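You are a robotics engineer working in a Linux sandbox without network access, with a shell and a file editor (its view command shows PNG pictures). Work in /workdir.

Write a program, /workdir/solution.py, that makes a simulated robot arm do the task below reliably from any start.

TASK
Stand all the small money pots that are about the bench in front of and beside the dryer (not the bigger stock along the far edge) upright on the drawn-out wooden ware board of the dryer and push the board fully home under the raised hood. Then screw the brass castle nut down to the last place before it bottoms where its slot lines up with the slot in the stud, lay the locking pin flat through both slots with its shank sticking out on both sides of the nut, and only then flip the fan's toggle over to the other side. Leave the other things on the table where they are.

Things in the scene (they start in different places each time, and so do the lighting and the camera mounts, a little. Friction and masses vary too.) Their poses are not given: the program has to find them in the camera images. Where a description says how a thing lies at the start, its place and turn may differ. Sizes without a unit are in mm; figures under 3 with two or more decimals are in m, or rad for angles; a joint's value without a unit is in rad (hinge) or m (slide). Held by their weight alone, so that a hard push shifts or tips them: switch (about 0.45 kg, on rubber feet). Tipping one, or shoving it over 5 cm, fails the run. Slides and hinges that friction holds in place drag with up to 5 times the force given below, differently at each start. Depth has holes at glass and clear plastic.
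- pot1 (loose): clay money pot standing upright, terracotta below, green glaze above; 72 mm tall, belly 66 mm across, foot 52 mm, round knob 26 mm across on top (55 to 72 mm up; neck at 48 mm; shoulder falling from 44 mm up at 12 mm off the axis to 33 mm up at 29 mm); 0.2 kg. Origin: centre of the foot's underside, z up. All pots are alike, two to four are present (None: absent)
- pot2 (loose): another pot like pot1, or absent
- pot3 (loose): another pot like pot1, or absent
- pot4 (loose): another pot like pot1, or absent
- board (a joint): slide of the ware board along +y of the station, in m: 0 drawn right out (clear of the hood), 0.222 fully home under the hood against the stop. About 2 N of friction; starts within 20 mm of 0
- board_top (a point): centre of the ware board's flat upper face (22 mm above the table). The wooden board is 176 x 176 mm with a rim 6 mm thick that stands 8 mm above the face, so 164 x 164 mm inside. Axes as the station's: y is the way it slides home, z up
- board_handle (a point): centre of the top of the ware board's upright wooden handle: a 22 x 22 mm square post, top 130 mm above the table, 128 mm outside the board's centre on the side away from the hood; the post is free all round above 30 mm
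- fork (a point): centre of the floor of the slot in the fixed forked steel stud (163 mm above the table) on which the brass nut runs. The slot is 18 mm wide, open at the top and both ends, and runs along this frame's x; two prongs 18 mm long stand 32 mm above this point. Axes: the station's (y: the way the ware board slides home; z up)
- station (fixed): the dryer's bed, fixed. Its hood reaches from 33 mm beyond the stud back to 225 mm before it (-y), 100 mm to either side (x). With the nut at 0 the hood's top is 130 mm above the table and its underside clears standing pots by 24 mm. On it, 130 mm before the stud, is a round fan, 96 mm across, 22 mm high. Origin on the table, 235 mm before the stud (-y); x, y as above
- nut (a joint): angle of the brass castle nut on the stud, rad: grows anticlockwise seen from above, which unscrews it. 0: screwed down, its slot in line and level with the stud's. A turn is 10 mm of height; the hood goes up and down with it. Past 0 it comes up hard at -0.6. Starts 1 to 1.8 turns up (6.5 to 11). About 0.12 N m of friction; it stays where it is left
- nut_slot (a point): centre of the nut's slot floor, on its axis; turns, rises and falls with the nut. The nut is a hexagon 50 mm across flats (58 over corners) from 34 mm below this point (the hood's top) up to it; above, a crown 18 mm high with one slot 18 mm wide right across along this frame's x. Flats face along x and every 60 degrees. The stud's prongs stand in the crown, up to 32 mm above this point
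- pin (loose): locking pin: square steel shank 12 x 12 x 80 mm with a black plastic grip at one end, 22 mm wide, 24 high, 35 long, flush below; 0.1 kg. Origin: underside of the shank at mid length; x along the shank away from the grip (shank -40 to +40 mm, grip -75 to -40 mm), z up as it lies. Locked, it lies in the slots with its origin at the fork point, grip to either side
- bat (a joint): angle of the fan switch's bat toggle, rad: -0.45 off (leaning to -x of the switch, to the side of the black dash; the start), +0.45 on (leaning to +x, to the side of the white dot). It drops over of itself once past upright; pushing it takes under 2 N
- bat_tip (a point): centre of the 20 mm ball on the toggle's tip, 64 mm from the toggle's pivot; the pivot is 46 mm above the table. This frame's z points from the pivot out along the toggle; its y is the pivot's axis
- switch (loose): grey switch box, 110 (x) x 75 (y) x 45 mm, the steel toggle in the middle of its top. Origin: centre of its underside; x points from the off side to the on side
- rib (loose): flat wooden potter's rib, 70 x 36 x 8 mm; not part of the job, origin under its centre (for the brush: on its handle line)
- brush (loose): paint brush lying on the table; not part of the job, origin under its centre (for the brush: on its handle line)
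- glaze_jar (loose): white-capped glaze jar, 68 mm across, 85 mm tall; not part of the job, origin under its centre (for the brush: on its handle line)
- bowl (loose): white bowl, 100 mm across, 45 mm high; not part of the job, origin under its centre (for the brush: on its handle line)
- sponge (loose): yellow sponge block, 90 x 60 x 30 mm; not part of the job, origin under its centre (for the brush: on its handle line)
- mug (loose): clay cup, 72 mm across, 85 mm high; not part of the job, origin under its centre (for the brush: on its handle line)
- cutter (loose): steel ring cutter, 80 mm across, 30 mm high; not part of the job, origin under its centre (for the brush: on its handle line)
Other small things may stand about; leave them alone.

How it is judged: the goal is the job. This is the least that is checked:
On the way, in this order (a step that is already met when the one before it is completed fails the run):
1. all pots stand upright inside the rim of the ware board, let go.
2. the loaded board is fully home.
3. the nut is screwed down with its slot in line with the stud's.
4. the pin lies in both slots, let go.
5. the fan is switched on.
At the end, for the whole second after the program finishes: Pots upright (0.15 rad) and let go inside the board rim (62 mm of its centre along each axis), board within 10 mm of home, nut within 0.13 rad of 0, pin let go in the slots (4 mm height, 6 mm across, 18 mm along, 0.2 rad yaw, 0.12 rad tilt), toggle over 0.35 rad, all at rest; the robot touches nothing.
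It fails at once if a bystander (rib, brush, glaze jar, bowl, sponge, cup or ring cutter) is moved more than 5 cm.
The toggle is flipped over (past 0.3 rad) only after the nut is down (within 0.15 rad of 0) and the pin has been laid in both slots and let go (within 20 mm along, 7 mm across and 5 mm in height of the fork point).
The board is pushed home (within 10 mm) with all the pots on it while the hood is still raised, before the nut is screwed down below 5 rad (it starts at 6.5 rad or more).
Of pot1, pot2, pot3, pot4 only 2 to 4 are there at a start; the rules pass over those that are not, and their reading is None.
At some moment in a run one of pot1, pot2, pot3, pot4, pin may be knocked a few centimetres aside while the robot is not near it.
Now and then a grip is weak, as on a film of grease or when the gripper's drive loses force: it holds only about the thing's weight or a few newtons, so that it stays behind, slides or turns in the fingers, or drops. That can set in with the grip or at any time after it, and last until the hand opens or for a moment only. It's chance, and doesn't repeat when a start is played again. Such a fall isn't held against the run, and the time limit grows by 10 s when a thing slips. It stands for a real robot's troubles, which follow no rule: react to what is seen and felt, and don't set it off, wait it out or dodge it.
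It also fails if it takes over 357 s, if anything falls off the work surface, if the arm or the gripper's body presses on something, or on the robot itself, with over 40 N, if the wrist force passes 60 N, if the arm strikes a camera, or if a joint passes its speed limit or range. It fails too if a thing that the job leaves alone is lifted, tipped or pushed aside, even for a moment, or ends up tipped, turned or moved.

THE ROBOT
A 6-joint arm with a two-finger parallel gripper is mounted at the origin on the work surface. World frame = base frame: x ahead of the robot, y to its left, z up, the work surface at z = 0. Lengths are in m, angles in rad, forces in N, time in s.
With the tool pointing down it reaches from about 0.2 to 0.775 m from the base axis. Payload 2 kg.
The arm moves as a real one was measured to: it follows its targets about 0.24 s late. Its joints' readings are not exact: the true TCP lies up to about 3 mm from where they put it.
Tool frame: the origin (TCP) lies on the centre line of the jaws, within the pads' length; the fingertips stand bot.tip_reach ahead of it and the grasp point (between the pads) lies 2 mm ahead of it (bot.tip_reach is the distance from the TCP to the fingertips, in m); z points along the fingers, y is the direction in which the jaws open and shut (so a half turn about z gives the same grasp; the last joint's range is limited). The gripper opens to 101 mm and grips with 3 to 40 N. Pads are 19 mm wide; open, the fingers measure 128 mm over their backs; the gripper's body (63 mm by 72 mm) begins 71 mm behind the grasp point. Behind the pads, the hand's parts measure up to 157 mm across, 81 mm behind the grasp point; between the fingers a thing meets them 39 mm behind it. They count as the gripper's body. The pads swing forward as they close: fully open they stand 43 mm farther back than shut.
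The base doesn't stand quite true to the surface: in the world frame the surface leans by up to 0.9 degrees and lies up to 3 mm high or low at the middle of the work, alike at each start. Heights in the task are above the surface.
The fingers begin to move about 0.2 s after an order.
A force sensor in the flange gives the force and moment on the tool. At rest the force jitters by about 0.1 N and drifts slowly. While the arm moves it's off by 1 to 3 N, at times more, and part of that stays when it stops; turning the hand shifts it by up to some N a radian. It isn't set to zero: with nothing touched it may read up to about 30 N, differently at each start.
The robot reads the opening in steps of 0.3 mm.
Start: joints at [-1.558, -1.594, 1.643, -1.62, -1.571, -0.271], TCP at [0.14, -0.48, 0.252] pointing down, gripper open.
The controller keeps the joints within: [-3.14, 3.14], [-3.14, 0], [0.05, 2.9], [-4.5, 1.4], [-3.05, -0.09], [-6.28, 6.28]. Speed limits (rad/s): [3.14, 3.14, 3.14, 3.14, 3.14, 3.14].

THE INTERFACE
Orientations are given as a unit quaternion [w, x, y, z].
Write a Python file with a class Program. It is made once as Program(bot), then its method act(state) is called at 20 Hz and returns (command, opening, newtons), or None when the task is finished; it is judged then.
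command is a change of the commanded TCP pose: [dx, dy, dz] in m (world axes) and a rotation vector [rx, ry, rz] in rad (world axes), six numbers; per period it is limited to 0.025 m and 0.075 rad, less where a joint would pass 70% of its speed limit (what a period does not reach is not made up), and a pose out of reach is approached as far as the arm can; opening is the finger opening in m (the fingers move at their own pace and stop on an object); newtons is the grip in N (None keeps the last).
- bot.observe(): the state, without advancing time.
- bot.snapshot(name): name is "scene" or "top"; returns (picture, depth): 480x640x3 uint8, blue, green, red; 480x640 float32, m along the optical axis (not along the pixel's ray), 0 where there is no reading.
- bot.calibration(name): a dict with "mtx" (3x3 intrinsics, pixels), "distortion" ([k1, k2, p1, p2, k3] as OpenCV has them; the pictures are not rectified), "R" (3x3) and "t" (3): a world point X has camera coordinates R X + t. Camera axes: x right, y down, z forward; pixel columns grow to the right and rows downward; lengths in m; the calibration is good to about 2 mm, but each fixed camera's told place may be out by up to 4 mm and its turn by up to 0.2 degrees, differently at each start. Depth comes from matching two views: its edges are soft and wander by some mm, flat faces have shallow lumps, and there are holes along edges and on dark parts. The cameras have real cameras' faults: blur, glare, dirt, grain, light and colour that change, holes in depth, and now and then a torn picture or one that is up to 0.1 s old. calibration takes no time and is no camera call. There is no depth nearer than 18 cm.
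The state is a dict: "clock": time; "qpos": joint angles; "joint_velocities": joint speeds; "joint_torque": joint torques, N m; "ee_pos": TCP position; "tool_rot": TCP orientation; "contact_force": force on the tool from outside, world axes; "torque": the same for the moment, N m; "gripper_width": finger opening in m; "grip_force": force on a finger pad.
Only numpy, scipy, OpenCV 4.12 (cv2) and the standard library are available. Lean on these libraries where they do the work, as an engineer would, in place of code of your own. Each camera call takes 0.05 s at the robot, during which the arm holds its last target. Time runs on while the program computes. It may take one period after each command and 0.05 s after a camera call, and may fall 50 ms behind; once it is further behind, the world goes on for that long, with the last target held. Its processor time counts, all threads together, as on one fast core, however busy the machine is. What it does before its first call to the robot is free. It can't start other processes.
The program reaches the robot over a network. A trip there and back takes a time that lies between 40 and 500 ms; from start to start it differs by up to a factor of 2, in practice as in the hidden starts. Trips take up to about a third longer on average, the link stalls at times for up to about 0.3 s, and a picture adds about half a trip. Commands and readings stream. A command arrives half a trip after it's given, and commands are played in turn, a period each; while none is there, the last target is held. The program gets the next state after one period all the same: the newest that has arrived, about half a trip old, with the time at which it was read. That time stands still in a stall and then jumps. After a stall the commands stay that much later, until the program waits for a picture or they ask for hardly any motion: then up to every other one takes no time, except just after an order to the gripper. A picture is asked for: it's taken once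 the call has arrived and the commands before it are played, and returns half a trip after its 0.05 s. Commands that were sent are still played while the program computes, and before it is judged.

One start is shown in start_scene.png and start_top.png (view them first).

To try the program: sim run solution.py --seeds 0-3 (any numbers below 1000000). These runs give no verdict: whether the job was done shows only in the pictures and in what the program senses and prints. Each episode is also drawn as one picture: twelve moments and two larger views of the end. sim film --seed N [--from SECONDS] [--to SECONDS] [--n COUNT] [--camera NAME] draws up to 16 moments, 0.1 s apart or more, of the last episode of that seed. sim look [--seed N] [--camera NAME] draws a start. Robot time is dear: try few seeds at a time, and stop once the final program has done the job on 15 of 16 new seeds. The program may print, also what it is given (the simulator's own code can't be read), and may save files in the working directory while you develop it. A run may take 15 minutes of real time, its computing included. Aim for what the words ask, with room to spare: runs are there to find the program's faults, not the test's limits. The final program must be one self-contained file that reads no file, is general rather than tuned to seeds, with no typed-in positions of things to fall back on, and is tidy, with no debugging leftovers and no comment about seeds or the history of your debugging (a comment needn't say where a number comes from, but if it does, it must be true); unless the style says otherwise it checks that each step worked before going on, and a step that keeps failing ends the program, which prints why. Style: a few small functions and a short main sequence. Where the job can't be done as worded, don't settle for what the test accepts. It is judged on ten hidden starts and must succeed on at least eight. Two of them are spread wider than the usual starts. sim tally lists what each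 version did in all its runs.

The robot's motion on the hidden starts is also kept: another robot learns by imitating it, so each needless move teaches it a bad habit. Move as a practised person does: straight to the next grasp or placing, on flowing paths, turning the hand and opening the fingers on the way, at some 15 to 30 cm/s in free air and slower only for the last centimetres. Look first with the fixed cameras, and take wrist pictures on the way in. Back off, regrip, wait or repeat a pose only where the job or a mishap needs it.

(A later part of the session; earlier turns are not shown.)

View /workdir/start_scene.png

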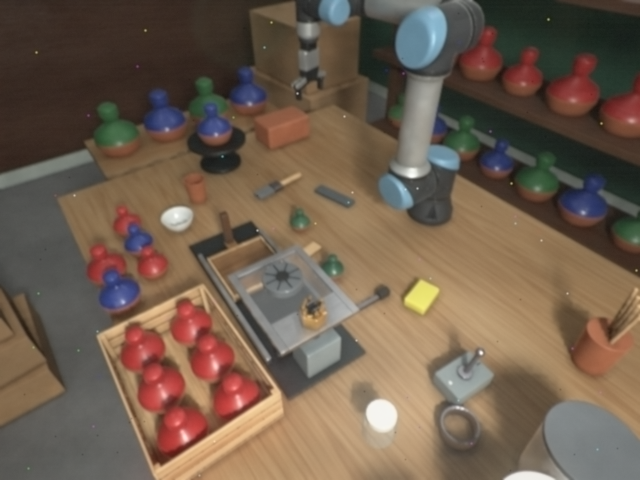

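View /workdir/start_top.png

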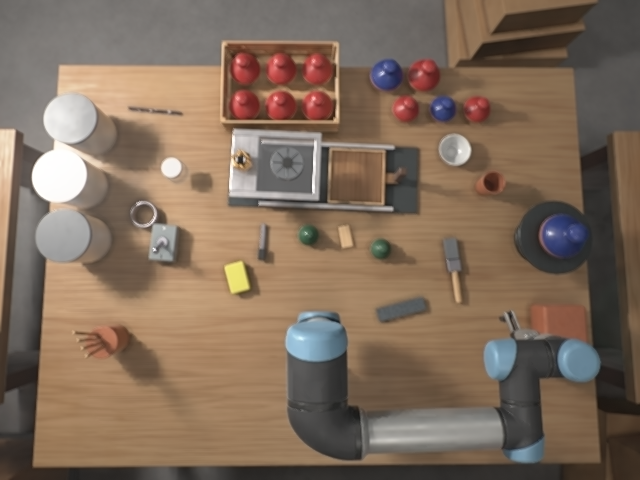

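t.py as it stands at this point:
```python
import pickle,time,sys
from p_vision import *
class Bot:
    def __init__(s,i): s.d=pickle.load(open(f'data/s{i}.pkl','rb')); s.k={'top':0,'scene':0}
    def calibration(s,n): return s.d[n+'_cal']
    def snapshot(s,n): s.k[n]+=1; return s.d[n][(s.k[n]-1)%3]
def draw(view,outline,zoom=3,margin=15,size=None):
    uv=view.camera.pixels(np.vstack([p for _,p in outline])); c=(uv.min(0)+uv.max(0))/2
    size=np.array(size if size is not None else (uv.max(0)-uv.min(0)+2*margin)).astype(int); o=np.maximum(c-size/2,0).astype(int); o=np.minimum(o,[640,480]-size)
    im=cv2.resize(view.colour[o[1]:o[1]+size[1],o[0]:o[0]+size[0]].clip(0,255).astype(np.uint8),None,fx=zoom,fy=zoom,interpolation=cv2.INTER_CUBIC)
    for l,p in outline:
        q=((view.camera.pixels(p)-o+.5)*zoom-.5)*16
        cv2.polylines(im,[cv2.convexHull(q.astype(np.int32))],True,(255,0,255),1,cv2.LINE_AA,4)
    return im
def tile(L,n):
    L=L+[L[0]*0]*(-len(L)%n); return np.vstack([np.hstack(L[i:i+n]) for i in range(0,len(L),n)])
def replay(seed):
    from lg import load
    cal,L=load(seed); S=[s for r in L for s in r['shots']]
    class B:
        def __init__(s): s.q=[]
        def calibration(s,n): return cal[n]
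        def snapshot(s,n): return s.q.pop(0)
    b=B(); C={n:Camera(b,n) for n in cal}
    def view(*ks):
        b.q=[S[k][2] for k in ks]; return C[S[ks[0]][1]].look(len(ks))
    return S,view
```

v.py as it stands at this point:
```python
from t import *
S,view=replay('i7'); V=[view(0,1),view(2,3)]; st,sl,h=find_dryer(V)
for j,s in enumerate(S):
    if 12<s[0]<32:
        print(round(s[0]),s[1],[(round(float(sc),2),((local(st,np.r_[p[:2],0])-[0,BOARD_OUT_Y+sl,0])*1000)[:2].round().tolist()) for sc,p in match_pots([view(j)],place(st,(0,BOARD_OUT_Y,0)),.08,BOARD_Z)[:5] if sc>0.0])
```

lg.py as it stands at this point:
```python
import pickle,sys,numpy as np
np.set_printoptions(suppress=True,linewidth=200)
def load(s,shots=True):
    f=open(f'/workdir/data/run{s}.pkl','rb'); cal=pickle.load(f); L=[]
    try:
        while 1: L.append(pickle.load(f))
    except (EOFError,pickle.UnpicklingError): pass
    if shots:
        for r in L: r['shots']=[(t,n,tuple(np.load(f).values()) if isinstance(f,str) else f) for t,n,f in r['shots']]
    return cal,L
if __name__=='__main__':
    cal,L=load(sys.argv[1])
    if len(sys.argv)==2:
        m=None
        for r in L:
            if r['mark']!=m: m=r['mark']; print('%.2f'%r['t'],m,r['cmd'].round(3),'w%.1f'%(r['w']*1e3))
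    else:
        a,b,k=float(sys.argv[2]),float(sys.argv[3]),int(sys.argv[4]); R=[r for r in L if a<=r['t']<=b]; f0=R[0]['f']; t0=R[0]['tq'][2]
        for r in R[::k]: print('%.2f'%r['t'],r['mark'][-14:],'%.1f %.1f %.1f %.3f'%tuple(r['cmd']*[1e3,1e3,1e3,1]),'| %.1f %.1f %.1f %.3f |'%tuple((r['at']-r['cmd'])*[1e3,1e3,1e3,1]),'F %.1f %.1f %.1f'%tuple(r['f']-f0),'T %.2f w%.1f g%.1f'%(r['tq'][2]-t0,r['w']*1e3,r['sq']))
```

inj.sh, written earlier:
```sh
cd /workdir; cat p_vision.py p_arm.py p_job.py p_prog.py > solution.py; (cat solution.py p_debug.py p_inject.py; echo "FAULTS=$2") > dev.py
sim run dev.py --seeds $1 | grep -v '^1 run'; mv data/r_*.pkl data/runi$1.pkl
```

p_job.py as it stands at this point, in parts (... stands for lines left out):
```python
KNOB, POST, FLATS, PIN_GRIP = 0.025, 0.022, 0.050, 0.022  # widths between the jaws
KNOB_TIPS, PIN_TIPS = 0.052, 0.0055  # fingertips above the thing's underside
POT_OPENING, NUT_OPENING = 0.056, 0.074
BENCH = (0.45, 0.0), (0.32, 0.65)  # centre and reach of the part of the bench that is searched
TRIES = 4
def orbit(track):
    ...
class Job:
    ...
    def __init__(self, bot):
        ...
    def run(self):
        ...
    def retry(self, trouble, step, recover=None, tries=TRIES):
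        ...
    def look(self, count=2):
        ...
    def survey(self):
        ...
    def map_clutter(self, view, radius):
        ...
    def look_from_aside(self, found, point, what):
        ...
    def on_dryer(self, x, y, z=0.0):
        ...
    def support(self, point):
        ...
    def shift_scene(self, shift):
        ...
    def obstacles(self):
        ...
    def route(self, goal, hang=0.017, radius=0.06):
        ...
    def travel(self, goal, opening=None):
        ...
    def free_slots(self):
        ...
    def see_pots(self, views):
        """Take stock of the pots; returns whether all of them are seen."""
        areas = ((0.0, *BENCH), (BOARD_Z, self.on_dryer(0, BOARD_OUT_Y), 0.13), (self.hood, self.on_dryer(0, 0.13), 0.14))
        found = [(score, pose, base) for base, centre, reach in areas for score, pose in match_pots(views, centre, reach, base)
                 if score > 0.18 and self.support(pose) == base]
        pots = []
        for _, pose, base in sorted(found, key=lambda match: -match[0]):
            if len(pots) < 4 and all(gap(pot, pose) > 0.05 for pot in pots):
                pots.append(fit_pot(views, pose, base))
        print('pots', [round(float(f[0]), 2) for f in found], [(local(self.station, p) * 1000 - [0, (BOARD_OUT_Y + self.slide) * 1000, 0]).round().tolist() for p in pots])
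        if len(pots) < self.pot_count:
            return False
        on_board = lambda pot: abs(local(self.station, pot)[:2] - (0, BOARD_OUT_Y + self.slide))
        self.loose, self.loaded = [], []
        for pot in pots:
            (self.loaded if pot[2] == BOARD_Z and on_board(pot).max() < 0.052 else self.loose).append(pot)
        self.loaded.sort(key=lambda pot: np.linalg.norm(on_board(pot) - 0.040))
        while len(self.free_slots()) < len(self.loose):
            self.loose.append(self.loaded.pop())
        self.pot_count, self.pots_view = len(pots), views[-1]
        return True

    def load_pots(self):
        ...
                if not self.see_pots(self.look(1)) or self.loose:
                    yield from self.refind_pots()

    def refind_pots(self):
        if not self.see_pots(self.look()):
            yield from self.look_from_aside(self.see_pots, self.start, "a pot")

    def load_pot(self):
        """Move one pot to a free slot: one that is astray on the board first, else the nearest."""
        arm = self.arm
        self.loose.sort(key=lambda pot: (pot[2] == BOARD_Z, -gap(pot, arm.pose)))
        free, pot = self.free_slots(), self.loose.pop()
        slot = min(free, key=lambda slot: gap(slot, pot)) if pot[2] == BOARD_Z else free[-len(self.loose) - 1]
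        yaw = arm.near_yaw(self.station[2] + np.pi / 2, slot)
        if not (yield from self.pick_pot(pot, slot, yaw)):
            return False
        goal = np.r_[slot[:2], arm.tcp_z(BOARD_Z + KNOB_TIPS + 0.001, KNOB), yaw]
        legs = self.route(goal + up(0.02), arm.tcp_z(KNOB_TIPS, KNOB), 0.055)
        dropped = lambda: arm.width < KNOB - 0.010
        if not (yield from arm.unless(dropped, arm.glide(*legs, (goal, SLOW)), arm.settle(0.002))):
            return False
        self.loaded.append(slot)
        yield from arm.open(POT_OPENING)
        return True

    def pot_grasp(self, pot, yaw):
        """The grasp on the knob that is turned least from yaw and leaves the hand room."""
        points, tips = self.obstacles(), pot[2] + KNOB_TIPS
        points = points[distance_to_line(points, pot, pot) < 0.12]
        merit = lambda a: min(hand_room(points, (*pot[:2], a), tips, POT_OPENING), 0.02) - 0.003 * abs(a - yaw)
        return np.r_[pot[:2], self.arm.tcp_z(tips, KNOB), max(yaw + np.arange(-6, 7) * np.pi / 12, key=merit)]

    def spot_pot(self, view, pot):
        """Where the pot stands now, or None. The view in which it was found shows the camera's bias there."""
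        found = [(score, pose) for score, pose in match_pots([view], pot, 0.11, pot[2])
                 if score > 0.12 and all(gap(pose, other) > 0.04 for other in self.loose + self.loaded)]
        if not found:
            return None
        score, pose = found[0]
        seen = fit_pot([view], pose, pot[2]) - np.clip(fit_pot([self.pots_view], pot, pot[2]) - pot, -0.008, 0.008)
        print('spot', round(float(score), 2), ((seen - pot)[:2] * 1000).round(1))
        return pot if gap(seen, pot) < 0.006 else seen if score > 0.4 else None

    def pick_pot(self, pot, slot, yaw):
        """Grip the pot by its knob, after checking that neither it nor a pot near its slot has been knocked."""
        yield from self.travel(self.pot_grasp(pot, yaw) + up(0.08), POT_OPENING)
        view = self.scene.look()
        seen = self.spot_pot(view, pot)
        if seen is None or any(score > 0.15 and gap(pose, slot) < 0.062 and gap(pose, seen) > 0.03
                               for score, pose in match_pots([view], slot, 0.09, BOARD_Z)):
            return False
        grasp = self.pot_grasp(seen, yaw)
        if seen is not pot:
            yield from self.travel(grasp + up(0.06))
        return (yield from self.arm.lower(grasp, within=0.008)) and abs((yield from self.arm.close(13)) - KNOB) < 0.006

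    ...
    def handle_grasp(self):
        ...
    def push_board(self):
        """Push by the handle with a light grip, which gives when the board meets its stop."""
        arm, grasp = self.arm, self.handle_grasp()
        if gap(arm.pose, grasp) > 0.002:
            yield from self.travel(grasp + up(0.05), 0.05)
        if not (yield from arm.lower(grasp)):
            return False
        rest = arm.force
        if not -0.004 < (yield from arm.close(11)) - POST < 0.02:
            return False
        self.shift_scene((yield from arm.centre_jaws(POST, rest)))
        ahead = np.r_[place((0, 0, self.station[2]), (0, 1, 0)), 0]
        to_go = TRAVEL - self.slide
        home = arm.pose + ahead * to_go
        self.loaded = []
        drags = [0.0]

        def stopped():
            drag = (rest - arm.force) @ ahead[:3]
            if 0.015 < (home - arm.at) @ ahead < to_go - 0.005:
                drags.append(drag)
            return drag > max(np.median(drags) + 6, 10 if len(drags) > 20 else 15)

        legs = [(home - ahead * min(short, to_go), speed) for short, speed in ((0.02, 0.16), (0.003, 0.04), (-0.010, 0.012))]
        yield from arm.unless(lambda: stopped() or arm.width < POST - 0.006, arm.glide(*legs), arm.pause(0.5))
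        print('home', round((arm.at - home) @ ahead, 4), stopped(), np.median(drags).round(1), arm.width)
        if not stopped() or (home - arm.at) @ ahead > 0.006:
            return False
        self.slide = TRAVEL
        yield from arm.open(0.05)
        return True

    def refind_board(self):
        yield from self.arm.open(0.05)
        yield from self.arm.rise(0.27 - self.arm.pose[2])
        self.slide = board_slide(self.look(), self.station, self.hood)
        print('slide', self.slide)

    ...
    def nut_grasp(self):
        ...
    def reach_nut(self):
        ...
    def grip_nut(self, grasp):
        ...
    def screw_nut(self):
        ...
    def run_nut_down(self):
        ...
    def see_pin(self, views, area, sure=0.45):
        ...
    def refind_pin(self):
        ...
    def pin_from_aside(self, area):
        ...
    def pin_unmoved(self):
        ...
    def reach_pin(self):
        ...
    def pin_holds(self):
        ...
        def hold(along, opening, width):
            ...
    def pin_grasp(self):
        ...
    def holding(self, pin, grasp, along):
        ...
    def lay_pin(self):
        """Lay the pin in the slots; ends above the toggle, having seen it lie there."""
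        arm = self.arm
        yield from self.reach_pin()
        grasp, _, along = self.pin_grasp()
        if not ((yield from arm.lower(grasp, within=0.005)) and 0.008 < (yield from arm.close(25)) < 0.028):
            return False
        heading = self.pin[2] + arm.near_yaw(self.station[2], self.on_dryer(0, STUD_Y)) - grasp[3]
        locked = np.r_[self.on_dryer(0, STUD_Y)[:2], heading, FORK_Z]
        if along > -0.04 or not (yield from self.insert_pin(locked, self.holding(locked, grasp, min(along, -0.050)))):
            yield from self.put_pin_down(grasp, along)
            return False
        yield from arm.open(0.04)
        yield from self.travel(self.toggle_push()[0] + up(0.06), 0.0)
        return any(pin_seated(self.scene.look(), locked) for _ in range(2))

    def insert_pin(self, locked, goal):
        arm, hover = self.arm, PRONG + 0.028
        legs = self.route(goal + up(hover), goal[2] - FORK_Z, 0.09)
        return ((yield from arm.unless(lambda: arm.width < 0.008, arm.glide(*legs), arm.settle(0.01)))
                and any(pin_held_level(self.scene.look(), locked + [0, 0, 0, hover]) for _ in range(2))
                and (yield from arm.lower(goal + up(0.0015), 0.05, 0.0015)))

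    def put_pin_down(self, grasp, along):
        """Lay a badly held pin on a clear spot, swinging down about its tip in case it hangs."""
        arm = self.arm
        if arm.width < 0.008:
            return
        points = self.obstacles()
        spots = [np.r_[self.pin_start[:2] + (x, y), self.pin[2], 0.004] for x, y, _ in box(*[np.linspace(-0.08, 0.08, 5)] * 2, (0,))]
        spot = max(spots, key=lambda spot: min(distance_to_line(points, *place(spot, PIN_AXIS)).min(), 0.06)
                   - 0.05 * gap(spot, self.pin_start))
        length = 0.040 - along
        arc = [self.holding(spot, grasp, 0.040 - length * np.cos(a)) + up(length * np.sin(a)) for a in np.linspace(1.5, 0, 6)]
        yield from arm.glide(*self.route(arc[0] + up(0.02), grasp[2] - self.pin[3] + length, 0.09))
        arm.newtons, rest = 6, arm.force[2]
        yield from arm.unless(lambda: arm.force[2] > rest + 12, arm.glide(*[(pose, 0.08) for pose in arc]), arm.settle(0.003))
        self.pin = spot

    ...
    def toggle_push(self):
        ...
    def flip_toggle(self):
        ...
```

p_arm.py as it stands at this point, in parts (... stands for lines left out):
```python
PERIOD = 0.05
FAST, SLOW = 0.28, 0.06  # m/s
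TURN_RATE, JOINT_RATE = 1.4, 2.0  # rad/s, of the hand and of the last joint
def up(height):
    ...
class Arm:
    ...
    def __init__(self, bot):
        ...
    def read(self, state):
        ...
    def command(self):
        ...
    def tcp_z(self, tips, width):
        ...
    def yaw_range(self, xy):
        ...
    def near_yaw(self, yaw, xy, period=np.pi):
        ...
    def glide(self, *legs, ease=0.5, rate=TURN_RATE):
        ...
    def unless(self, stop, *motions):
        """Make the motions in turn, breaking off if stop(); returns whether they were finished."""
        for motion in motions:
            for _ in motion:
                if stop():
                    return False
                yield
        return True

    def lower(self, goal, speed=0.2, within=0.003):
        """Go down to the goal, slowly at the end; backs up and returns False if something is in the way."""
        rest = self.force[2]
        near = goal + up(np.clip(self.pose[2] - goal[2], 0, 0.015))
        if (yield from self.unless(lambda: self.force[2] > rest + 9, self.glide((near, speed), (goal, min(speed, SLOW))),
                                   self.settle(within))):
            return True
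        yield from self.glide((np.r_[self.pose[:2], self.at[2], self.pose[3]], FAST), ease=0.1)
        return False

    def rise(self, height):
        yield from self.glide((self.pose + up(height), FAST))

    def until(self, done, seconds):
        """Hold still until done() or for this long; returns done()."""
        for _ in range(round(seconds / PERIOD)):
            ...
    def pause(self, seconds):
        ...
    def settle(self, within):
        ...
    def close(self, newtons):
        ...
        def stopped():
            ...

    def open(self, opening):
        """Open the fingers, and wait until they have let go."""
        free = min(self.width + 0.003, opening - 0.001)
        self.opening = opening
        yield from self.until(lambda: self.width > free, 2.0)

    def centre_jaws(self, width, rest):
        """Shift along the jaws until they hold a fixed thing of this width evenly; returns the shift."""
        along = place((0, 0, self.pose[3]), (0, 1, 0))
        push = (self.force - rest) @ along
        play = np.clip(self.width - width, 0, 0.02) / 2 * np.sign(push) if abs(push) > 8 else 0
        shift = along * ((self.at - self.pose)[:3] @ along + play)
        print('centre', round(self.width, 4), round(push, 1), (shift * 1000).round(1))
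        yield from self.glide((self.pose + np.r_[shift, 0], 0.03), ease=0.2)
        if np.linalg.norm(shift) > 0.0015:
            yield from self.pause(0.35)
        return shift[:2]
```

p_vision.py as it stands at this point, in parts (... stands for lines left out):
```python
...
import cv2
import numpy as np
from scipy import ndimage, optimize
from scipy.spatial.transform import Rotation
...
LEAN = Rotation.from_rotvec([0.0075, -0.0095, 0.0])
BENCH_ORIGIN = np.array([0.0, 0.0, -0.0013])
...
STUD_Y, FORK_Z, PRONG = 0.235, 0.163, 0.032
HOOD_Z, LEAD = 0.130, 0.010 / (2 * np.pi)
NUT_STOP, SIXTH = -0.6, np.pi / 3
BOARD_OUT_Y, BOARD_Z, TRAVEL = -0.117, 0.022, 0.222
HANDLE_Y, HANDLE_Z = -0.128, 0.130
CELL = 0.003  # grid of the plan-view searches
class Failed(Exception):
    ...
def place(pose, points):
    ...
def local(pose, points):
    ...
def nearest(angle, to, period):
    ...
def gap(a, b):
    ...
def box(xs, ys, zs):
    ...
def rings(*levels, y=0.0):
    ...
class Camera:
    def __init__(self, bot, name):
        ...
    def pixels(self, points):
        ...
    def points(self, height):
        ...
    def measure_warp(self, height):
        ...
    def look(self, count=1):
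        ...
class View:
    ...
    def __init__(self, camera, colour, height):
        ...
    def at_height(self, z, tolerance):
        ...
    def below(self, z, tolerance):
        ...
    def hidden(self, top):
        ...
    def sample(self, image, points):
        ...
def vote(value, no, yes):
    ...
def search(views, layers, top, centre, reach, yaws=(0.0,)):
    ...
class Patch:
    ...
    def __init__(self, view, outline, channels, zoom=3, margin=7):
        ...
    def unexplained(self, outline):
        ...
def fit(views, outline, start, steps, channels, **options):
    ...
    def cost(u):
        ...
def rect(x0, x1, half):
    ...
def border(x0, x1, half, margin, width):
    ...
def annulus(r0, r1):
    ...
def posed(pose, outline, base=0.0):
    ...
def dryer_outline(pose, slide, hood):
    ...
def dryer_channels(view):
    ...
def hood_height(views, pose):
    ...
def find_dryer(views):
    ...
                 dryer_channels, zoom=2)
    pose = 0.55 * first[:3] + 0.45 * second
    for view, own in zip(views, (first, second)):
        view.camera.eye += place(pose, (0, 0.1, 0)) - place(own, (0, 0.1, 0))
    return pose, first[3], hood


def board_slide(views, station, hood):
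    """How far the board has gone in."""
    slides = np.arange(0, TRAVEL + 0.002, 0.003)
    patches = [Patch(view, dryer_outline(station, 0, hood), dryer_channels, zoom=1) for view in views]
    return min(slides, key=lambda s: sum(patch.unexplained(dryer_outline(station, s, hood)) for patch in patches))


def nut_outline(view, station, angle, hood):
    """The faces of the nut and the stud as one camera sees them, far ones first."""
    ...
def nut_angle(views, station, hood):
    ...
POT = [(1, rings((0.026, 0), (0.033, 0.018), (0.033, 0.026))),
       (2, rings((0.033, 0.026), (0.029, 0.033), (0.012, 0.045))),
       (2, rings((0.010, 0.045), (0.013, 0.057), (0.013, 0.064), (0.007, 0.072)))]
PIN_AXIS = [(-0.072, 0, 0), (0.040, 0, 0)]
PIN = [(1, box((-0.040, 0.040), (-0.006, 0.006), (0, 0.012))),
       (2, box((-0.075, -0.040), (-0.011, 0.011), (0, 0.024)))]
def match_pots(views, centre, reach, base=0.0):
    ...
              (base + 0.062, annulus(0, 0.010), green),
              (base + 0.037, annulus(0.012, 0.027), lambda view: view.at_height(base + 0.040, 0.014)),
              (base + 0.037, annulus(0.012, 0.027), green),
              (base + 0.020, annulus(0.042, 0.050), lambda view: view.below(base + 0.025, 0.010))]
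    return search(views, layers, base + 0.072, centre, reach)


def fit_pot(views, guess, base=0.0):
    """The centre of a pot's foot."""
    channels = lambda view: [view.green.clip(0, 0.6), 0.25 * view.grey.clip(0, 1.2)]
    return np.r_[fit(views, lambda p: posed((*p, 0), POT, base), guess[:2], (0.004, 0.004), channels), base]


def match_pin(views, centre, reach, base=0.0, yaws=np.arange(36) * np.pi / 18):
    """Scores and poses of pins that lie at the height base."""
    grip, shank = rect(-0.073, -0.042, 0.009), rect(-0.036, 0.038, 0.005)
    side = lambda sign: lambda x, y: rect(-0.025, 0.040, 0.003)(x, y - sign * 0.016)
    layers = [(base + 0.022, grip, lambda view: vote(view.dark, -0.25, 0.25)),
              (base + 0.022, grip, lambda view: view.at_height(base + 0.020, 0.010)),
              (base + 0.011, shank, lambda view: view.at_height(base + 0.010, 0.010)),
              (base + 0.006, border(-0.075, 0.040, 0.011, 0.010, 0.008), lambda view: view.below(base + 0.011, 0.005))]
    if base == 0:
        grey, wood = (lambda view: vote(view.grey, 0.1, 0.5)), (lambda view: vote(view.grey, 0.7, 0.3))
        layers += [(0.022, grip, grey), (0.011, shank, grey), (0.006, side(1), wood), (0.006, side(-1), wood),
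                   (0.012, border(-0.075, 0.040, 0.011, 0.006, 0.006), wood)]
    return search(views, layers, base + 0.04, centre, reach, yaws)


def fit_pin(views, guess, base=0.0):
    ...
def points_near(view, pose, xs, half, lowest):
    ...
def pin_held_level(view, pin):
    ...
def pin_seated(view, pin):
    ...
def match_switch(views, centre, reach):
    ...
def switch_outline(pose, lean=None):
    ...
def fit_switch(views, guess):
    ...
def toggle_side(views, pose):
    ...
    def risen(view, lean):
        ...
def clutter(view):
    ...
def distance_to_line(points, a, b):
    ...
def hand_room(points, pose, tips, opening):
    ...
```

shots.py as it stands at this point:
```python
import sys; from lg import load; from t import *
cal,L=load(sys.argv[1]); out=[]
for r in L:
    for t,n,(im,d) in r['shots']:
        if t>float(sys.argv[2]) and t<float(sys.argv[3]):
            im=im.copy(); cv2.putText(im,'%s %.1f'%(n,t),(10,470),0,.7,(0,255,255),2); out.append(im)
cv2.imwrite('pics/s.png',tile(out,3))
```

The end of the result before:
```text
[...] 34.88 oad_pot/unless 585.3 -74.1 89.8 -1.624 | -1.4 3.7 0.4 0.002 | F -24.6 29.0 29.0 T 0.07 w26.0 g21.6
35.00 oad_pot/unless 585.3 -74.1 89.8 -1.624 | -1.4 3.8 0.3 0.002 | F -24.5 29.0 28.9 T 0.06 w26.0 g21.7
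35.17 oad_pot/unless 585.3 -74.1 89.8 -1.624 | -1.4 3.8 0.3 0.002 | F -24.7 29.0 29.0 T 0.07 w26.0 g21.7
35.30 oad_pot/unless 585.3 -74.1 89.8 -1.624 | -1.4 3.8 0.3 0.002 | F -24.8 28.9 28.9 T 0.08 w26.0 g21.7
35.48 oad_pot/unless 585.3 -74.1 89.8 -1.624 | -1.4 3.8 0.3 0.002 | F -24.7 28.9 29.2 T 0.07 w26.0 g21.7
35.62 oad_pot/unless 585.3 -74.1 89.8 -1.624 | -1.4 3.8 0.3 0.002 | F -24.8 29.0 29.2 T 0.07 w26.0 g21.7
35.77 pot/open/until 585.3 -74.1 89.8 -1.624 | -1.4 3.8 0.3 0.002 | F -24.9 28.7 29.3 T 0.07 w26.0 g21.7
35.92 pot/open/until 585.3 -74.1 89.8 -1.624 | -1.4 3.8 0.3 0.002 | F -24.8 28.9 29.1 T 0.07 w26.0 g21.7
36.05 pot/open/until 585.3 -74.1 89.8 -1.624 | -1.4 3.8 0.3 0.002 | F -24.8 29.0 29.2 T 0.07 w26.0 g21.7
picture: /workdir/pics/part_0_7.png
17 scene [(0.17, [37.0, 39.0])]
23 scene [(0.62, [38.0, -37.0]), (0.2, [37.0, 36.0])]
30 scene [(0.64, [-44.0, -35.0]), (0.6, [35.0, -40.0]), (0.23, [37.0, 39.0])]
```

```bash
cd /workdir; python3 - <<'E'
s=open('p_job.py').read()
def rep(a,b):
    global s
    assert a in s,a
    s=s.replace(a,b)
def between(a,b,new):
    global s
    i=s.index(a); j=s.index(b,i); s=s[:i]+new+s[j:]
between("        pots = []\n","        print('pots'",'''        spots = []
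        for _, pose, base in sorted(found, key=lambda match: -match[0]):
            if len(spots) < 4 and all(gap(spot, pose) > 0.05 for spot in spots):
                spots.append(np.r_[pose[:2], base])
        pots = [fit_pot(views, spot, spots) for spot in spots]
''')
rep('''        areas = ((0.0, *BENCH),''','''        self.slide = board_slide(views, self.station, self.hood, self.slide + np.linspace(-0.02, 0.02, 21))
        areas = ((0.0, *BENCH),''')
rep("board_slide(self.look(), self.station, self.hood)","board_slide(self.look(), self.station, self.hood, np.linspace(0, TRAVEL, 75))")
rep("gap(arm.pose, grasp) > 0.002","gap(arm.pose, grasp) > 0.006")
between("    def load_pot(self)","    def pot_grasp",'''    def next_move(self):
        """(pot, slot): a pot that is astray on the board goes first, else the one nearest the hand."""
        free, strays = self.free_slots(), [pot for pot in self.loose if pot[2] == BOARD_Z]
        if not strays:
            return min(self.loose, key=lambda pot: gap(pot, self.arm.pose)), free[-len(self.loose)]
        room = lambda pot, slot: min([0.072] + [gap(slot, other) for other in strays if other is not pot])
        return max(((pot, slot) for pot in strays for slot in free), key=lambda move: (room(*move), -gap(*move)))

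    def load_pot(self):
        """Move one pot to the board, or back to where it stood if its slot turns out to be taken."""
        arm = self.arm
        pot, slot = self.next_move()
        self.loose = [other for other in self.loose if other is not pot]
        yaw = arm.near_yaw(self.station[2] + np.pi / 2, slot)
        if not (yield from self.pick_pot(pot, slot, yaw)):
            return False
        picked = arm.pose.copy()
        if not (yield from self.set_pot_down(np.r_[slot[:2], arm.tcp_z(BOARD_Z + KNOB_TIPS, KNOB), yaw], bool(self.loaded))):
            if not arm.empty():
                yield from self.set_pot_down(picked, False)
            return False
        self.loaded.append(slot)
        yield from arm.open(POT_OPENING)
        return True

    def slot_taken(self, view, slot, pot=None):
        """Whether a pot, other than this one, is seen in the slot's way."""
        return any(score > 0.14 and gap(pose, slot) < 0.062 and (pot is None or gap(pose, pot) > 0.03)
                   for score, pose in match_pots([view], slot, 0.09, BOARD_Z))

    def set_pot_down(self, goal, look_first):
        arm = self.arm
        legs = self.route(goal + up(0.105 if look_first else 0.02), arm.tcp_z(KNOB_TIPS, KNOB), 0.055)
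        if look_first:
            if not (yield from arm.unless(arm.empty, arm.glide(*legs))) or self.slot_taken(self.scene.look(), goal):
                return False
            legs = [(goal + up(0.02), 0.2)]
        rest = arm.force[2]
        upset = lambda: arm.empty() or (arm.at[2] > goal[2] + 0.005 and arm.force[2] > rest + 12)
        return (yield from arm.unless(upset, arm.glide(*legs, (goal + up(0.001), SLOW)), arm.settle(0.002)))

''')
rep("seen = fit_pot([view], pose, pot[2]) - np.clip(fit_pot([self.pots_view], pot, pot[2]) - pot, -0.008, 0.008)",
"""others = self.loose + self.loaded
        bias = np.clip(fit_pot([self.pots_view], pot, others) - pot, -0.008, 0.008)
        seen = fit_pot([view], np.r_[pose[:2], pot[2]], others) - bias""")
between("        if seen is None or any(","            return False","        if seen is None or self.slot_taken(view, slot, seen):\n")
rep("abs((yield from self.arm.close(13)) - KNOB) < 0.006","abs((yield from self.arm.take(9)) - KNOB) < 0.006")
rep("0.008 < (yield from arm.close(25)) < 0.028","0.008 < (yield from arm.take(25)) < 0.028")
rep("arm.unless(lambda: arm.width < 0.008, arm.glide(*legs)","arm.unless(arm.empty, arm.glide(*legs)")
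rep("        if arm.width < 0.008:\n","        if arm.empty():\n")
open('p_job.py','w').write(s)
s=open('p_vision.py').read()
between("def fit_pot","def match_pin",'''def fit_pot(views, spot, others):
    """The centre of the foot of the pot at about this spot, which may have others close by."""
    others = [other for other in others if 0.03 < gap(other, spot) < 0.12]
    outline = lambda xy: [(label, part + pot) for label, part in POT for pot in (*others, (*xy, spot[2]))]
    channels = lambda view: [view.green.clip(0, 0.6), 0.25 * view.grey.clip(0, 1.2)]
    return np.r_[fit(views, outline, spot[:2], (0.004, 0.004), channels), spot[2]]


''')
rep('''def board_slide(views, station, hood):
    """How far the board has gone in."""
    slides = np.arange(0, TRAVEL + 0.002, 0.003)
''','''def board_slide(views, station, hood, slides):
    """Which of these distances the board has gone in."""
''')
open('p_vision.py','w').write(s)
s=open('p_arm.py').read()
between("    def open(","    def centre_jaws",'''    def take(self, newtons):
        """Grip a loose thing, such that the fingers do not snap shut above it if it drops; returns its width."""
        width = yield from self.close(newtons)
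        self.opening = max(width - 0.002, 0.0)
        return width

    def empty(self):
        return self.squeeze < 0.3

    def open(self, opening):
        """Open the fingers, and wait until they have let go."""
        free = min(self.width + 0.003, opening - 0.001)
        self.opening = opening
        if not self.empty():
            yield from self.until(lambda: self.width > free, 2.0)

''')
rep("yield from self.glide((self.pose + up(height), FAST))","yield from self.glide((self.pose + up(height), FAST), ease=0.2)")
open('p_arm.py','w').write(s)
E
cat > v.py <<'E'
from t import *
S,view=replay('i7'); V=[view(0,1),view(2,3)]; st,sl,h=find_dryer(V)
for j,s in enumerate(S):
    if s[0]>36 and s[1]=='top' and j+2<len(S) and S[j+1][1]=='top' and S[j+2][1]=='scene':
        W=[view(j,j+1),view(j+2)]; s2=board_slide(W,st,h,sl+np.linspace(-.02,.02,21)); sp=[np.r_[p[:2],BOARD_Z] for sc,p in match_pots(W,place(st,(0,BOARD_OUT_Y,0)),.13,BOARD_Z) if sc>.18]
        print(round(s[0]),round(s2,4),[((local(st,fit_pot(W,p,sp))-[0,BOARD_OUT_Y+s2,0])*1000)[:2].round().tolist() for p in sp])
E
python3 v.py
bash inj.sh 11 "[('set_pot_down/unless',3,6,.030,3),('screw_nut/glide',1,3,.062,8),('insert_pin/lower/unless',1,8,.03,5)]"; python3 lg.py i11 6 12 4 | cut -d'|' -f2-
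```

```text
37 -0.0015 [[52.0, -56.0], [-48.0, 16.0], [8.0, -5.0], [-44.0, -42.0]]
42 -0.0015 [[52.0, -54.0], [-45.0, -43.0], [10.0, -4.0], [-49.0, 17.0]]
46 -0.0015 [[-48.0, 19.0], [50.0, -62.0], [-45.0, -48.0], [7.0, -9.0]]
50 -0.0015 [[-46.0, -43.0], [-48.0, 17.0], [8.0, -5.0], [50.0, -62.0]]
54 0.0005 [[52.0, -55.0], [-45.0, -46.0], [-48.0, 14.0], [8.0, -6.0]]
54 -0.0015 [[52.0, -53.0], [-45.0, -43.0], [8.0, -4.0], [-48.0, 16.0]]
59 -0.0015 [[-48.0, 18.0], [49.0, -63.0], [-44.0, -48.0], [7.0, -9.0]]
seed 11: ran (107.87 s, 3.33 s of it while the program computed)
  peaks (forces smoothed over 0.04 s; joint_speed as a share of its limit): {'wrist_N': 38.34, 'joint_speed': 0.57}
  printed:
    pots [0.69, 0.6, 0.59] [[-198.0, -190.0, 0.0], [-202.0, 185.0, 0.0], [-48.0, -257.0, 0.0]]
    see pin [(0.69, [0.432, 0.165, 0.0], 0.0)]
    survey [ 6.158e-01 -2.000e-04 -9.190e-02] 0.0048 10.86 10.6 3
    spot 0.65 [0.8 1.1]
    spot 0.51 [-0.1 -0.3]
    spot 0.64 [0.6 0.7]
    INJECT set_pot_down/unless 19.675
    20.0 s: a pot did not get to the board
    pots [0.35, 0.76, 0.7] [[-43.0, -40.0, 22.0], [36.0, -38.0, 22.0], [-212.0, 186.0, 0.0]]
    spot 0.7 [0.3 0.4]
    pots [0.71, 0.6, 0.47] [[52.0, -37.0, 22.0], [-20.0, -29.0, 22.0], [-43.0, 45.0, 22.0]]
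    pots [0.69, 0.66, 0.49] [[52.0, -37.0, 22.0], [-20.0, -27.0, 22.0], [-43.0, 46.0, 22.0]]
    spot 0.75 [ 0.  -0.1]
    pots [0.55, 0.51, 0.46] [[-21.0, -29.0, 22.0], [34.0, 39.0, 22.0], [-43.0, 45.0, 22.0]]
    centre 0.0219 18.9 [ 1.9 -0.2  0. ]
    home 0.0004 True 6.6 0.021910000000000002
    centre 0.0523 -2.2 [-0.  -0.2 -0. ]
    stop -0.718 1.06 0.051645 0.051645
    axis [ 2.6 -0.6] 0.002582798867756406
    centre 0.0498 1.1 [-0.  0.  0.]
    INJECT screw_nut/glide 64.1417
    nut width 0.054775000000000004
    65.8 s: the nut does not screw down yet
    centre 0.0498 0.9 [-0.  0.  0.]
    stop -0.578 1.49 0.049454000000000005 0.049454000000000005
    centre 0.0498 0.6 [ 0. -0. -0.]
    nut width 0.049454000000000005
    hold 0.011 -0.055 0.045
    spot pin 0.76 0.78 [[-2.8, -1.2, 0.0], [-2.6, 1.2, 0.0]]
    hold 0.011 -0.055 0.045
    level 124 [5.60600758e-05 8.43396378e-03]
    INJECT insert_pin/lower/unless 78.525
    81.6 s: the pin does not lie in the slots yet
    see pin [(0.88, [0.429, 0.223, 0.524], 0.0)]
    hold 0.011 -0.01 0.034
    spot pin 0.89 0.86 [[4.7, 2.1, 0.0], [4.0, 3.3, 0.0]]
    hold 0.011 -0.01 0.034
    89.1 s: the pin does not lie in the slots yet
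    see pin [(0.88, [0.404, 0.16, 0.524], 0.0)]
    hold 0.011 -0.055 0.045
    spot pin 0.89 0.9 [[-3.7, -3.2, 0.0], [-4.8, -1.3, 0.0]]
    hold 0.011 -0.055 0.045
    level 120 [0.00373607 0.01063023]
    seated 62 -0.0512 -0.0004 0.1745
    seated 62 -0.0501 0.0002 0.1745
    99.7 s: the pin does not lie in the slots yet
    see pin []
    see pin []
    see pin []
    see pin []
    Stopped: the pin cannot be found
seed 11 drawn, picture: /workdir/pics/film_32_11.png
 -32.1 -16.0 -60.7 -0.000 | F 0.0 0.0 0.0 T 0.00 w25.0 g10.3
 -64.2 -33.0 -67.4 -0.000 | F -0.6 0.2 1.4 T 0.00 w25.0 g10.3
 -77.5 -40.7 -66.3 -0.000 | F -0.5 -0.2 0.6 T 0.01 w25.0 g10.3
 -82.7 -43.7 -58.0 -0.000 | F -0.9 0.5 1.3 T 0.02 w25.0 g10.3
 -86.6 -45.9 -20.8 -0.000 | F 0.4 0.2 -0.2 T -0.00 w25.0 g10.3
 -69.7 -37.3 43.1 -0.000 | F -0.3 0.1 2.6 T 0.00 w25.0 g10.3
 -53.1 -28.4 83.4 0.000 | F -1.0 -0.1 2.7 T -0.00 w25.0 g10.3
 -26.9 -14.8 72.4 0.000 | F -0.4 0.8 0.6 T -0.00 w25.0 g10.3
 -7.7 -4.5 38.5 0.000 | F -0.9 0.9 0.3 T 0.00 w25.0 g10.3
 -1.9 -1.1 16.2 0.000 | F 1.2 0.2 1.7 T 0.00 w25.0 g10.3
 -0.4 -0.1 3.7 0.000 | F -0.1 0.1 1.4 T -0.01 w25.0 g10.3
 -0.2 0.0 0.6 -0.000 | F 0.6 0.1 1.6 T 0.01 w25.0 g10.3
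 -0.1 0.1 -0.0 -0.000 | F 0.3 -0.2 1.6 T 0.01 w25.0 g10.3
 -0.0 0.0 -4.6 -0.000 | F 0.0 -0.2 3.4 T 0.01 w46.0 g0.0
 2.1 4.3 -39.9 -0.000 | F 0.2 0.0 3.3 T 0.00 w56.0 g0.0
 16.5 32.3 -69.4 -0.000 | F 0.5 -0.4 2.0 T 0.01 w56.0 g0.0
 37.2 70.8 -46.4 0.000 | F 1.3 -0.7 3.9 T 0.01 w56.0 g0.0
 49.0 92.6 -13.6 0.000 | F 1.0 1.6 2.7 T 0.01 w56.0 g0.0
 50.3 94.7 12.7 0.000 | F 0.2 0.8 3.3 T 0.01 w56.0 g0.0
 42.1 78.7 24.4 0.000 | F -0.4 -1.1 3.3 T 0.00 w56.0 g0.0
 21.3 38.8 14.9 -0.000 | F 0.6 0.3 2.7 T 0.01 w56.0 g0.0
 0.8 1.5 13.8 -0.000 | F 0.1 0.9 3.2 T 0.01 w56.0 g0.0
 0.2 0.2 46.2 -0.000 | F 0.3 -0.1 3.9 T 0.00 w56.0 g0.0
 0.3 -0.2 50.4 0.000 | F -0.2 0.2 3.6 T 0.00 w56.0 g0.0
 0.2 -0.2 29.7 -0.000 | F 0.5 0.3 2.5 T 0.00 w56.0 g0.0
 0.0 -0.0 10.4 -0.000 | F -0.2 -0.2 3.5 T 0.00 w56.0 g0.0
 -0.0 0.0 2.6 -0.000 | F -0.2 0.1 2.7 T 0.00 w56.0 g0.0
 -0.0 0.0 0.4 -0.000 | F 0.5 0.1 3.2 T 0.00 w51.0 g0.0
 0.1 -0.0 0.2 0.000 | F 0.3 0.9 7.1 T 0.00 w25.7 g3.2
```

```bash
cd /workdir; python3 lg.py i11 78.2 82 3 | cut -c1-120; cat > v.py <<'E'
from t import *
S,view=replay('i11'); V=[view(0,1),view(2,3)]; st,sl,h=find_dryer(V)
o=[]; last=None
for j,s in enumerate(S):
    if s[0]>70 and (s[0],s[1])!=last:
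        last=(s[0],s[1]); im=draw(view(j),[(0,place(st,[(-.1,.2,.1)]))],3,size=(140,110)); cv2.putText(im,'%.0f'%s[0],(5,20),0,.7,(0,255,255),2); o.append(im)
cv2.imwrite('pics/s.png',tile(o[:12],4))
E
python3 v.py
```

View /workdir/pics/s.png

```text
78.22 n/lower/unless 587.1 238.0 243.4 -3.233 | -0.9 -0.3 0.1 -0.000 | F 0.0 0.0 0.0 T 0.00 w21.6 g21.2
78.37 n/lower/unless 587.1 238.0 240.4 -3.233 | -0.3 -0.1 3.2 -0.000 | F -0.2 0.1 0.2 T -0.00 w21.6 g21.2
78.53 n/lower/unless 587.1 238.0 233.7 -3.233 | -0.1 -0.0 9.5 -0.000 | F -0.1 0.4 0.3 T 0.00 w21.6 g21.2
78.67 n/lower/unless 587.1 238.0 226.2 -3.233 | -0.1 0.0 14.9 -0.000 | F 0.2 0.1 0.3 T 0.00 w21.6 g21.2
78.82 n/lower/unless 587.1 238.0 218.7 -3.233 | -0.0 0.0 18.0 -0.000 | F 0.1 0.2 0.7 T 0.00 w21.6 g21.2
78.97 n/lower/unless 587.1 238.0 211.2 -3.233 | 0.0 0.0 19.2 -0.000 | F 0.1 0.8 1.6 T 0.00 w30.0 g0.0
79.12 n/lower/unless 587.1 238.0 203.7 -3.233 | 0.0 0.0 19.1 -0.000 | F -0.3 0.0 2.2 T -0.00 w26.0 g0.0
79.26 n/lower/unless 587.1 238.0 196.2 -3.233 | 0.0 0.0 20.1 -0.000 | F 0.1 0.4 1.1 T -0.00 w20.0 g0.0
79.41 n/lower/unless 587.1 238.0 189.3 -3.233 | 0.0 0.0 19.5 -0.000 | F 0.4 -0.4 1.7 T 0.00 w20.0 g0.0
79.58 n/lower/unless 587.1 238.0 185.7 -3.233 | 0.0 0.0 14.8 -0.000 | F 0.1 0.2 1.8 T 0.00 w20.0 g0.0
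79.72 n/lower/unless 587.1 238.0 185.2 -3.233 | 0.0 0.0 8.6 -0.000 | F 0.6 0.0 1.3 T -0.00 w20.0 g0.0
79.88 n/lower/unless 587.1 238.0 185.2 -3.233 | -0.0 0.0 3.3 -0.000 | F 1.0 0.6 1.2 T 0.00 w20.0 g0.0
80.02 lay_pin/travel 587.1 238.0 185.5 -3.233 | -0.0 0.0 0.8 -0.000 | F 0.4 -0.0 2.2 T 0.00 w20.0 g0.0
80.17 lay_pin/travel 587.1 238.0 195.4 -3.233 | -0.0 0.0 -9.9 -0.000 | F 0.5 0.1 2.1 T -0.00 w20.0 g0.0
80.31 lay_pin/travel 583.7 240.8 223.0 -3.240 | 3.3 -2.7 -37.5 0.006 | F 0.7 -0.1 1.4 T 0.01 w20.0 g0.0
80.47 lay_pin/travel 564.9 255.9 238.4 -3.275 | 22.0 -17.8 -46.4 0.042 | F 0.5 0.6 0.5 T -0.00 w36.6 g0.0
80.61 lay_pin/travel 534.6 280.3 231.4 -3.332 | 50.7 -40.6 -23.3 0.095 | F 1.3 -0.5 0.6 T 0.00 w40.1 g0.0
80.78 lay_pin/travel 503.5 305.2 218.1 -3.391 | 69.1 -55.0 9.6 0.128 | F 1.4 -1.1 1.1 T 0.00 w40.1 g0.0
80.86 lay_pin/travel 472.6 330.1 204.5 -3.449 | 88.2 -70.0 26.8 0.164 | F 0.1 -0.7 1.3 T 0.01 w31.9 g0.0
81.08 lay_pin/travel 441.6 355.0 190.8 -3.508 | 81.4 -64.4 33.6 0.153 | F -0.3 1.1 1.0 T 0.01 w4.4 g0.0
81.22 lay_pin/travel 413.2 377.8 178.3 -3.561 | 93.8 -74.7 40.7 0.176 | F 2.8 0.2 3.3 T 0.02 w-0.0 g0.0
81.38 lay_pin/travel 398.5 389.7 171.8 -3.589 | 86.4 -68.5 37.7 0.161 | F 1.9 -0.2 2.6 T 0.01 w-0.0 g0.0
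81.52 lay_pin/travel 396.5 391.2 170.9 -3.592 | 62.1 -48.6 27.1 0.116 | F 0.8 0.8 2.7 T 0.01 w-0.0 g0.0
```

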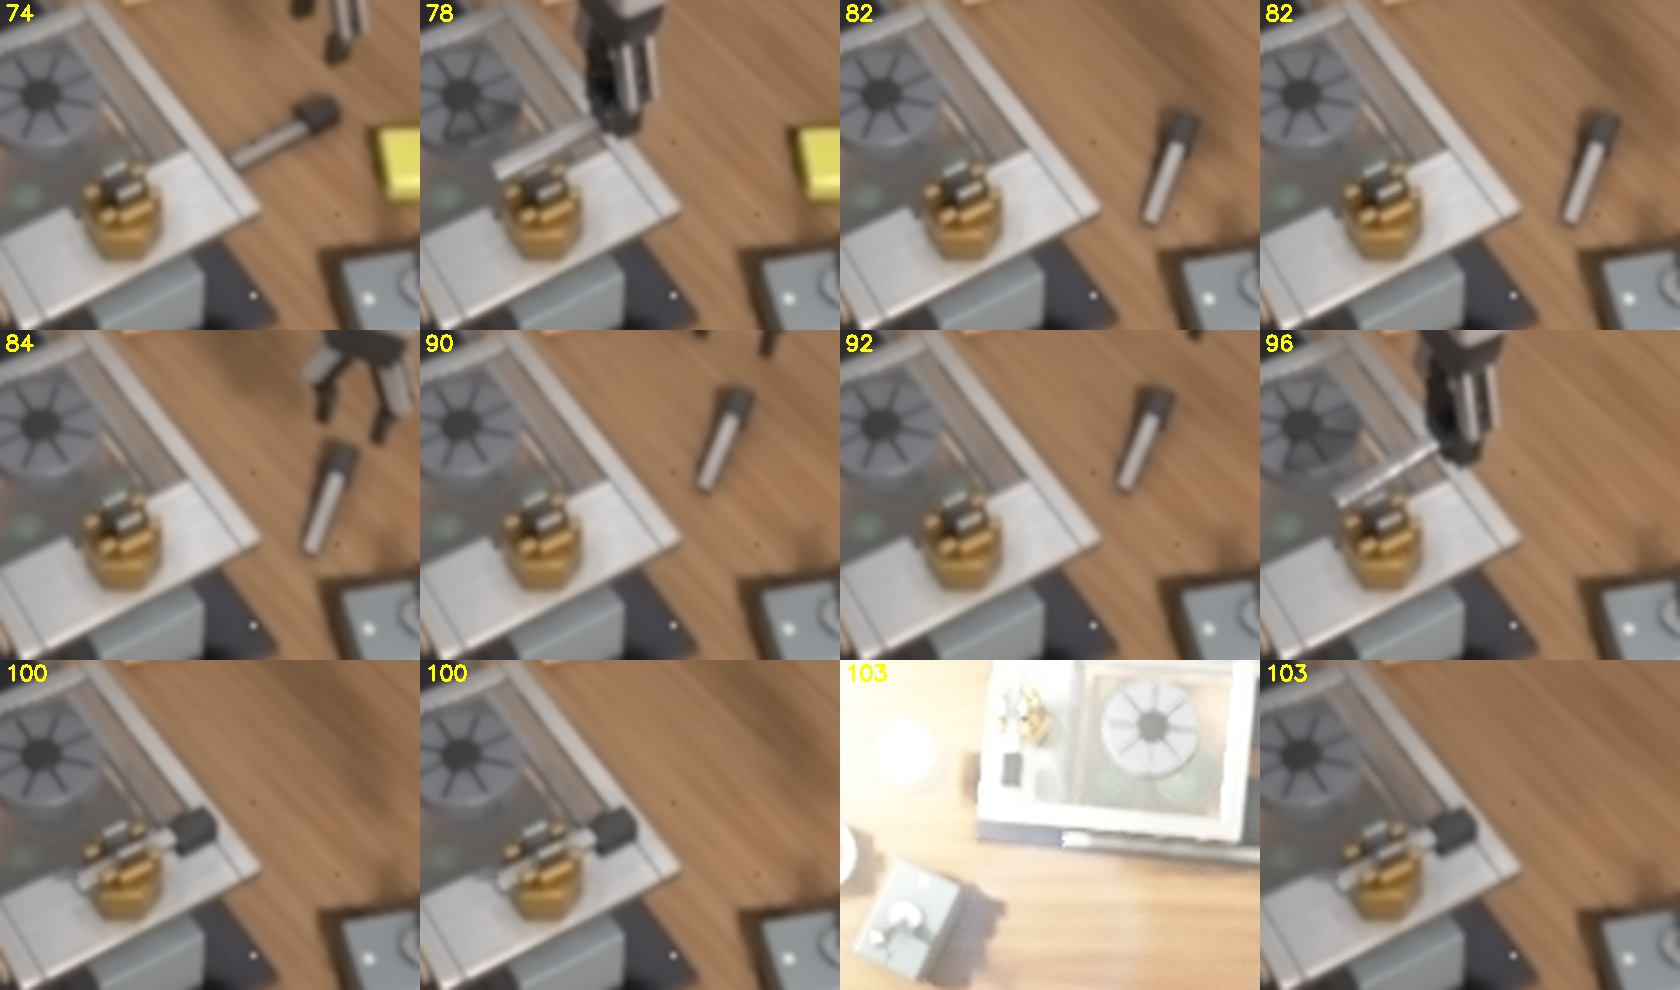

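```bash
cd /workdir; python3 - <<'E'
s=open('p_arm.py').read()
def rep(a,b):
    global s
    assert a in s,a
    s=s.replace(a,b)
def between(a,b,new):
    global s
    i=s.index(a); j=s.index(b,i); s=s[:i]+new+s[j:]
between("    def lower","    def rise",'''    def lower(self, goal, speed=0.2, within=0.003):
        """Go down to the goal, slowly at the end; returns False if something is in the way or the load is lost."""
        rest, laden = self.force[2], not self.empty()
        upset = lambda: self.force[2] > rest + 9 or (laden and self.empty())
        near = goal + up(np.clip(self.pose[2] - goal[2], 0, 0.015))
        if (yield from self.unless(upset, self.glide((near, speed), (goal, min(speed, SLOW))), self.settle(within))):
            return True
        yield from self.glide((np.r_[self.pose[:2], self.at[2], self.pose[3]], FAST), ease=0.1)
        return False

''')
open('p_arm.py','w').write(s)
s=open('p_job.py').read()
rep("and (yield from arm.lower(goal + up(0.0015), 0.05, 0.0015)))","and ((yield from arm.lower(goal + up(0.0015), SLOW, 0.0015)) or arm.empty()))")
rep('''        arm, hover = self.arm, PRONG + 0.028''','''        """Returns whether the pin was still held level above the slots, and then met nothing on its way down."""
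        arm, hover = self.arm, PRONG + 0.024''')
open('p_job.py','w').write(s)
E
cat > v.py <<'E'
from t import *; from lg import load
for seed in (0,2,4,5,6,8,10):
    S,view=replay(seed); V=[view(0,1),view(2,3)]; st,sl,h=find_dryer(V); stud=place(st,(0,STUD_Y,0))
    v=view(len(S)-1); print(seed,[(round(float(s),2),local(st,np.r_[p[:2],0]).round(3)[:2].tolist(),round(p[2],2)) for s,p in match_pin([v],stud,.04,FORK_Z)[:1]],[round(float(s),2) for s,p in match_pin([v],stud,.16,.13)[:2]])
for seed in (0,1,2,3,4,5,6,8,9,10,'i7','i11'):
    cal,L=load(seed,False); print(seed,[(round(r['t'],1),round(r['sq'],1)) for r in L if any(k in r['mark'] for k in('load_pot/unless','down/unless','insert_pin','push_board/unless','screw_nut/glide')) and r['sq']<8][:4],end='; ')
E
python3 v.py; echo
bash inj.sh 7 "[('push_board/unless',1,14,.032,7),('run_nut_down',1,50,.064,8),('insert_pin/unless',1,18,.0221,8)]"
```

```text
0 [(0.66, [0.003, 0.241], np.float64(0.17))] [0.13, 0.1]
2 [(0.49, [-0.006, 0.24], np.float64(6.11))] [0.11, 0.09]
4 [(0.69, [-0.007, 0.246], np.float64(0.17))] [0.26, 0.24]
5 [(0.63, [-0.003, 0.244], np.float64(0.17))] [0.26, 0.24]
6 [(0.59, [0.003, 0.241], np.float64(0.0))] [0.24, 0.22]
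8 [(0.67, [0.001, 0.247], np.float64(0.17))] [0.22, 0.18]
10 [(0.57, [-0.004, 0.247], np.float64(0.17))] [0.18, 0.17]
0 []; 1 [(36.8, 0.0), (36.9, 0.0), (36.9, 0.0), (37.0, 0.0)]; 2 []; 3 [(67.0, 7.4), (67.0, 7.5), (67.1, 7.5), (67.2, 7.5)]; 4 []; 5 []; 6 []; 8 []; 9 []; 10 []; i7 [(6.3, 4.7), (6.3, 0.0), (6.4, 0.0), (6.4, 0.0)]; i11 [(64.5, 0.0), (64.5, 0.0), (64.6, 0.0), (64.6, 0.0)]; 
seed 7: ran (104.74 s, 3.28 s of it while the program computed)
  peaks (forces smoothed over 0.04 s; joint_speed as a share of its limit): {'wrist_N': 30.3, 'joint_speed': 0.44}
  printed:
    pots [0.72, 0.72, 0.71, 0.69] [[-207.0, -35.0, 0.0], [-221.0, 187.0, 0.0], [-180.0, -125.0, 0.0], [-140.0, -320.0, 0.0]]
    see pin [(0.84, [0.411, 0.18, 5.934], 0.0)]
    survey [ 0.6289 -0.0077 -0.0529] 0.0083 10.41 10.41 4
    spot 0.54 [ 0.1 -0.2]
    spot 0.66 [ 0.5 -0.5]
    spot 0.63 [-0.9 -1.4]
    spot 0.72 [ 0.8 -0. ]
    pots [0.67, 0.52, 0.46, 0.46] [[38.0, -39.0, 22.0], [-41.0, -42.0, 22.0], [38.0, 38.0, 22.0], [-42.0, 42.0, 22.0]]
    centre 0.0216 10.1 [ 1.1 -0.1  0. ]
    INJECT push_board/unless 37.2083
    home -0.0648 False 1.0 0.013146000000000001
    38.1 s: the board does not go home yet
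    slide 0.099
    centre 0.0213 5.0 [ 0.7 -0.   0. ]
    home 0.0094 False 3.2 0.021284
    45.8 s: the board does not go home yet
    slide 0.216
    centre 0.0216 3.4 [ 0.4 -0.   0. ]
    home -0.0003 True 0.0 0.021597
    centre 0.0501 -3.1 [-0.2 -0.2 -0. ]
    INJECT run_nut_down 62.4917
    stop 7.635 0.19 0.049454000000000005 0.058844
    axis [ 0.9 -1.2] 0.0013658218265576842
    63.1 s: the nut does not screw down yet
    centre 0.0513 0.4 [ 0.   0.1 -0. ]
    stop -0.569 1.16 0.049454000000000005 0.049454000000000005
    axis [0.1 0. ] 8.464048978238196e-05
    centre 0.0498 0.7 [-0.  0.  0.]
    nut width 0.049454000000000005
    hold 0.011 -0.055 0.045
    spot pin 0.85 0.84 [[-1.0, -0.7, 0.0], [-1.0, -0.5, 0.0]]
    hold 0.011 -0.055 0.045
    INJECT insert_pin/unless 81.0583
    81.5 s: the pin does not lie in the slots yet
    see pin []
    see pin [(0.84, [0.369, 0.237, 2.967], 0.0)]
    hold 0.011 -0.055 0.045
    spot pin 0.82 0.84 [[1.4, 0.2, 0.0], [1.4, 0.2, 0.0]]
    hold 0.011 -0.055 0.045
    level 719 [0.35045115 0.37091258]
    95.7 s: the pin does not lie in the slots yet
    see pin []
    see pin []
    see pin []
    see pin []
    Stopped: the pin cannot be found
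seed 7 drawn, picture: /workdir/pics/film_33_7.png
```

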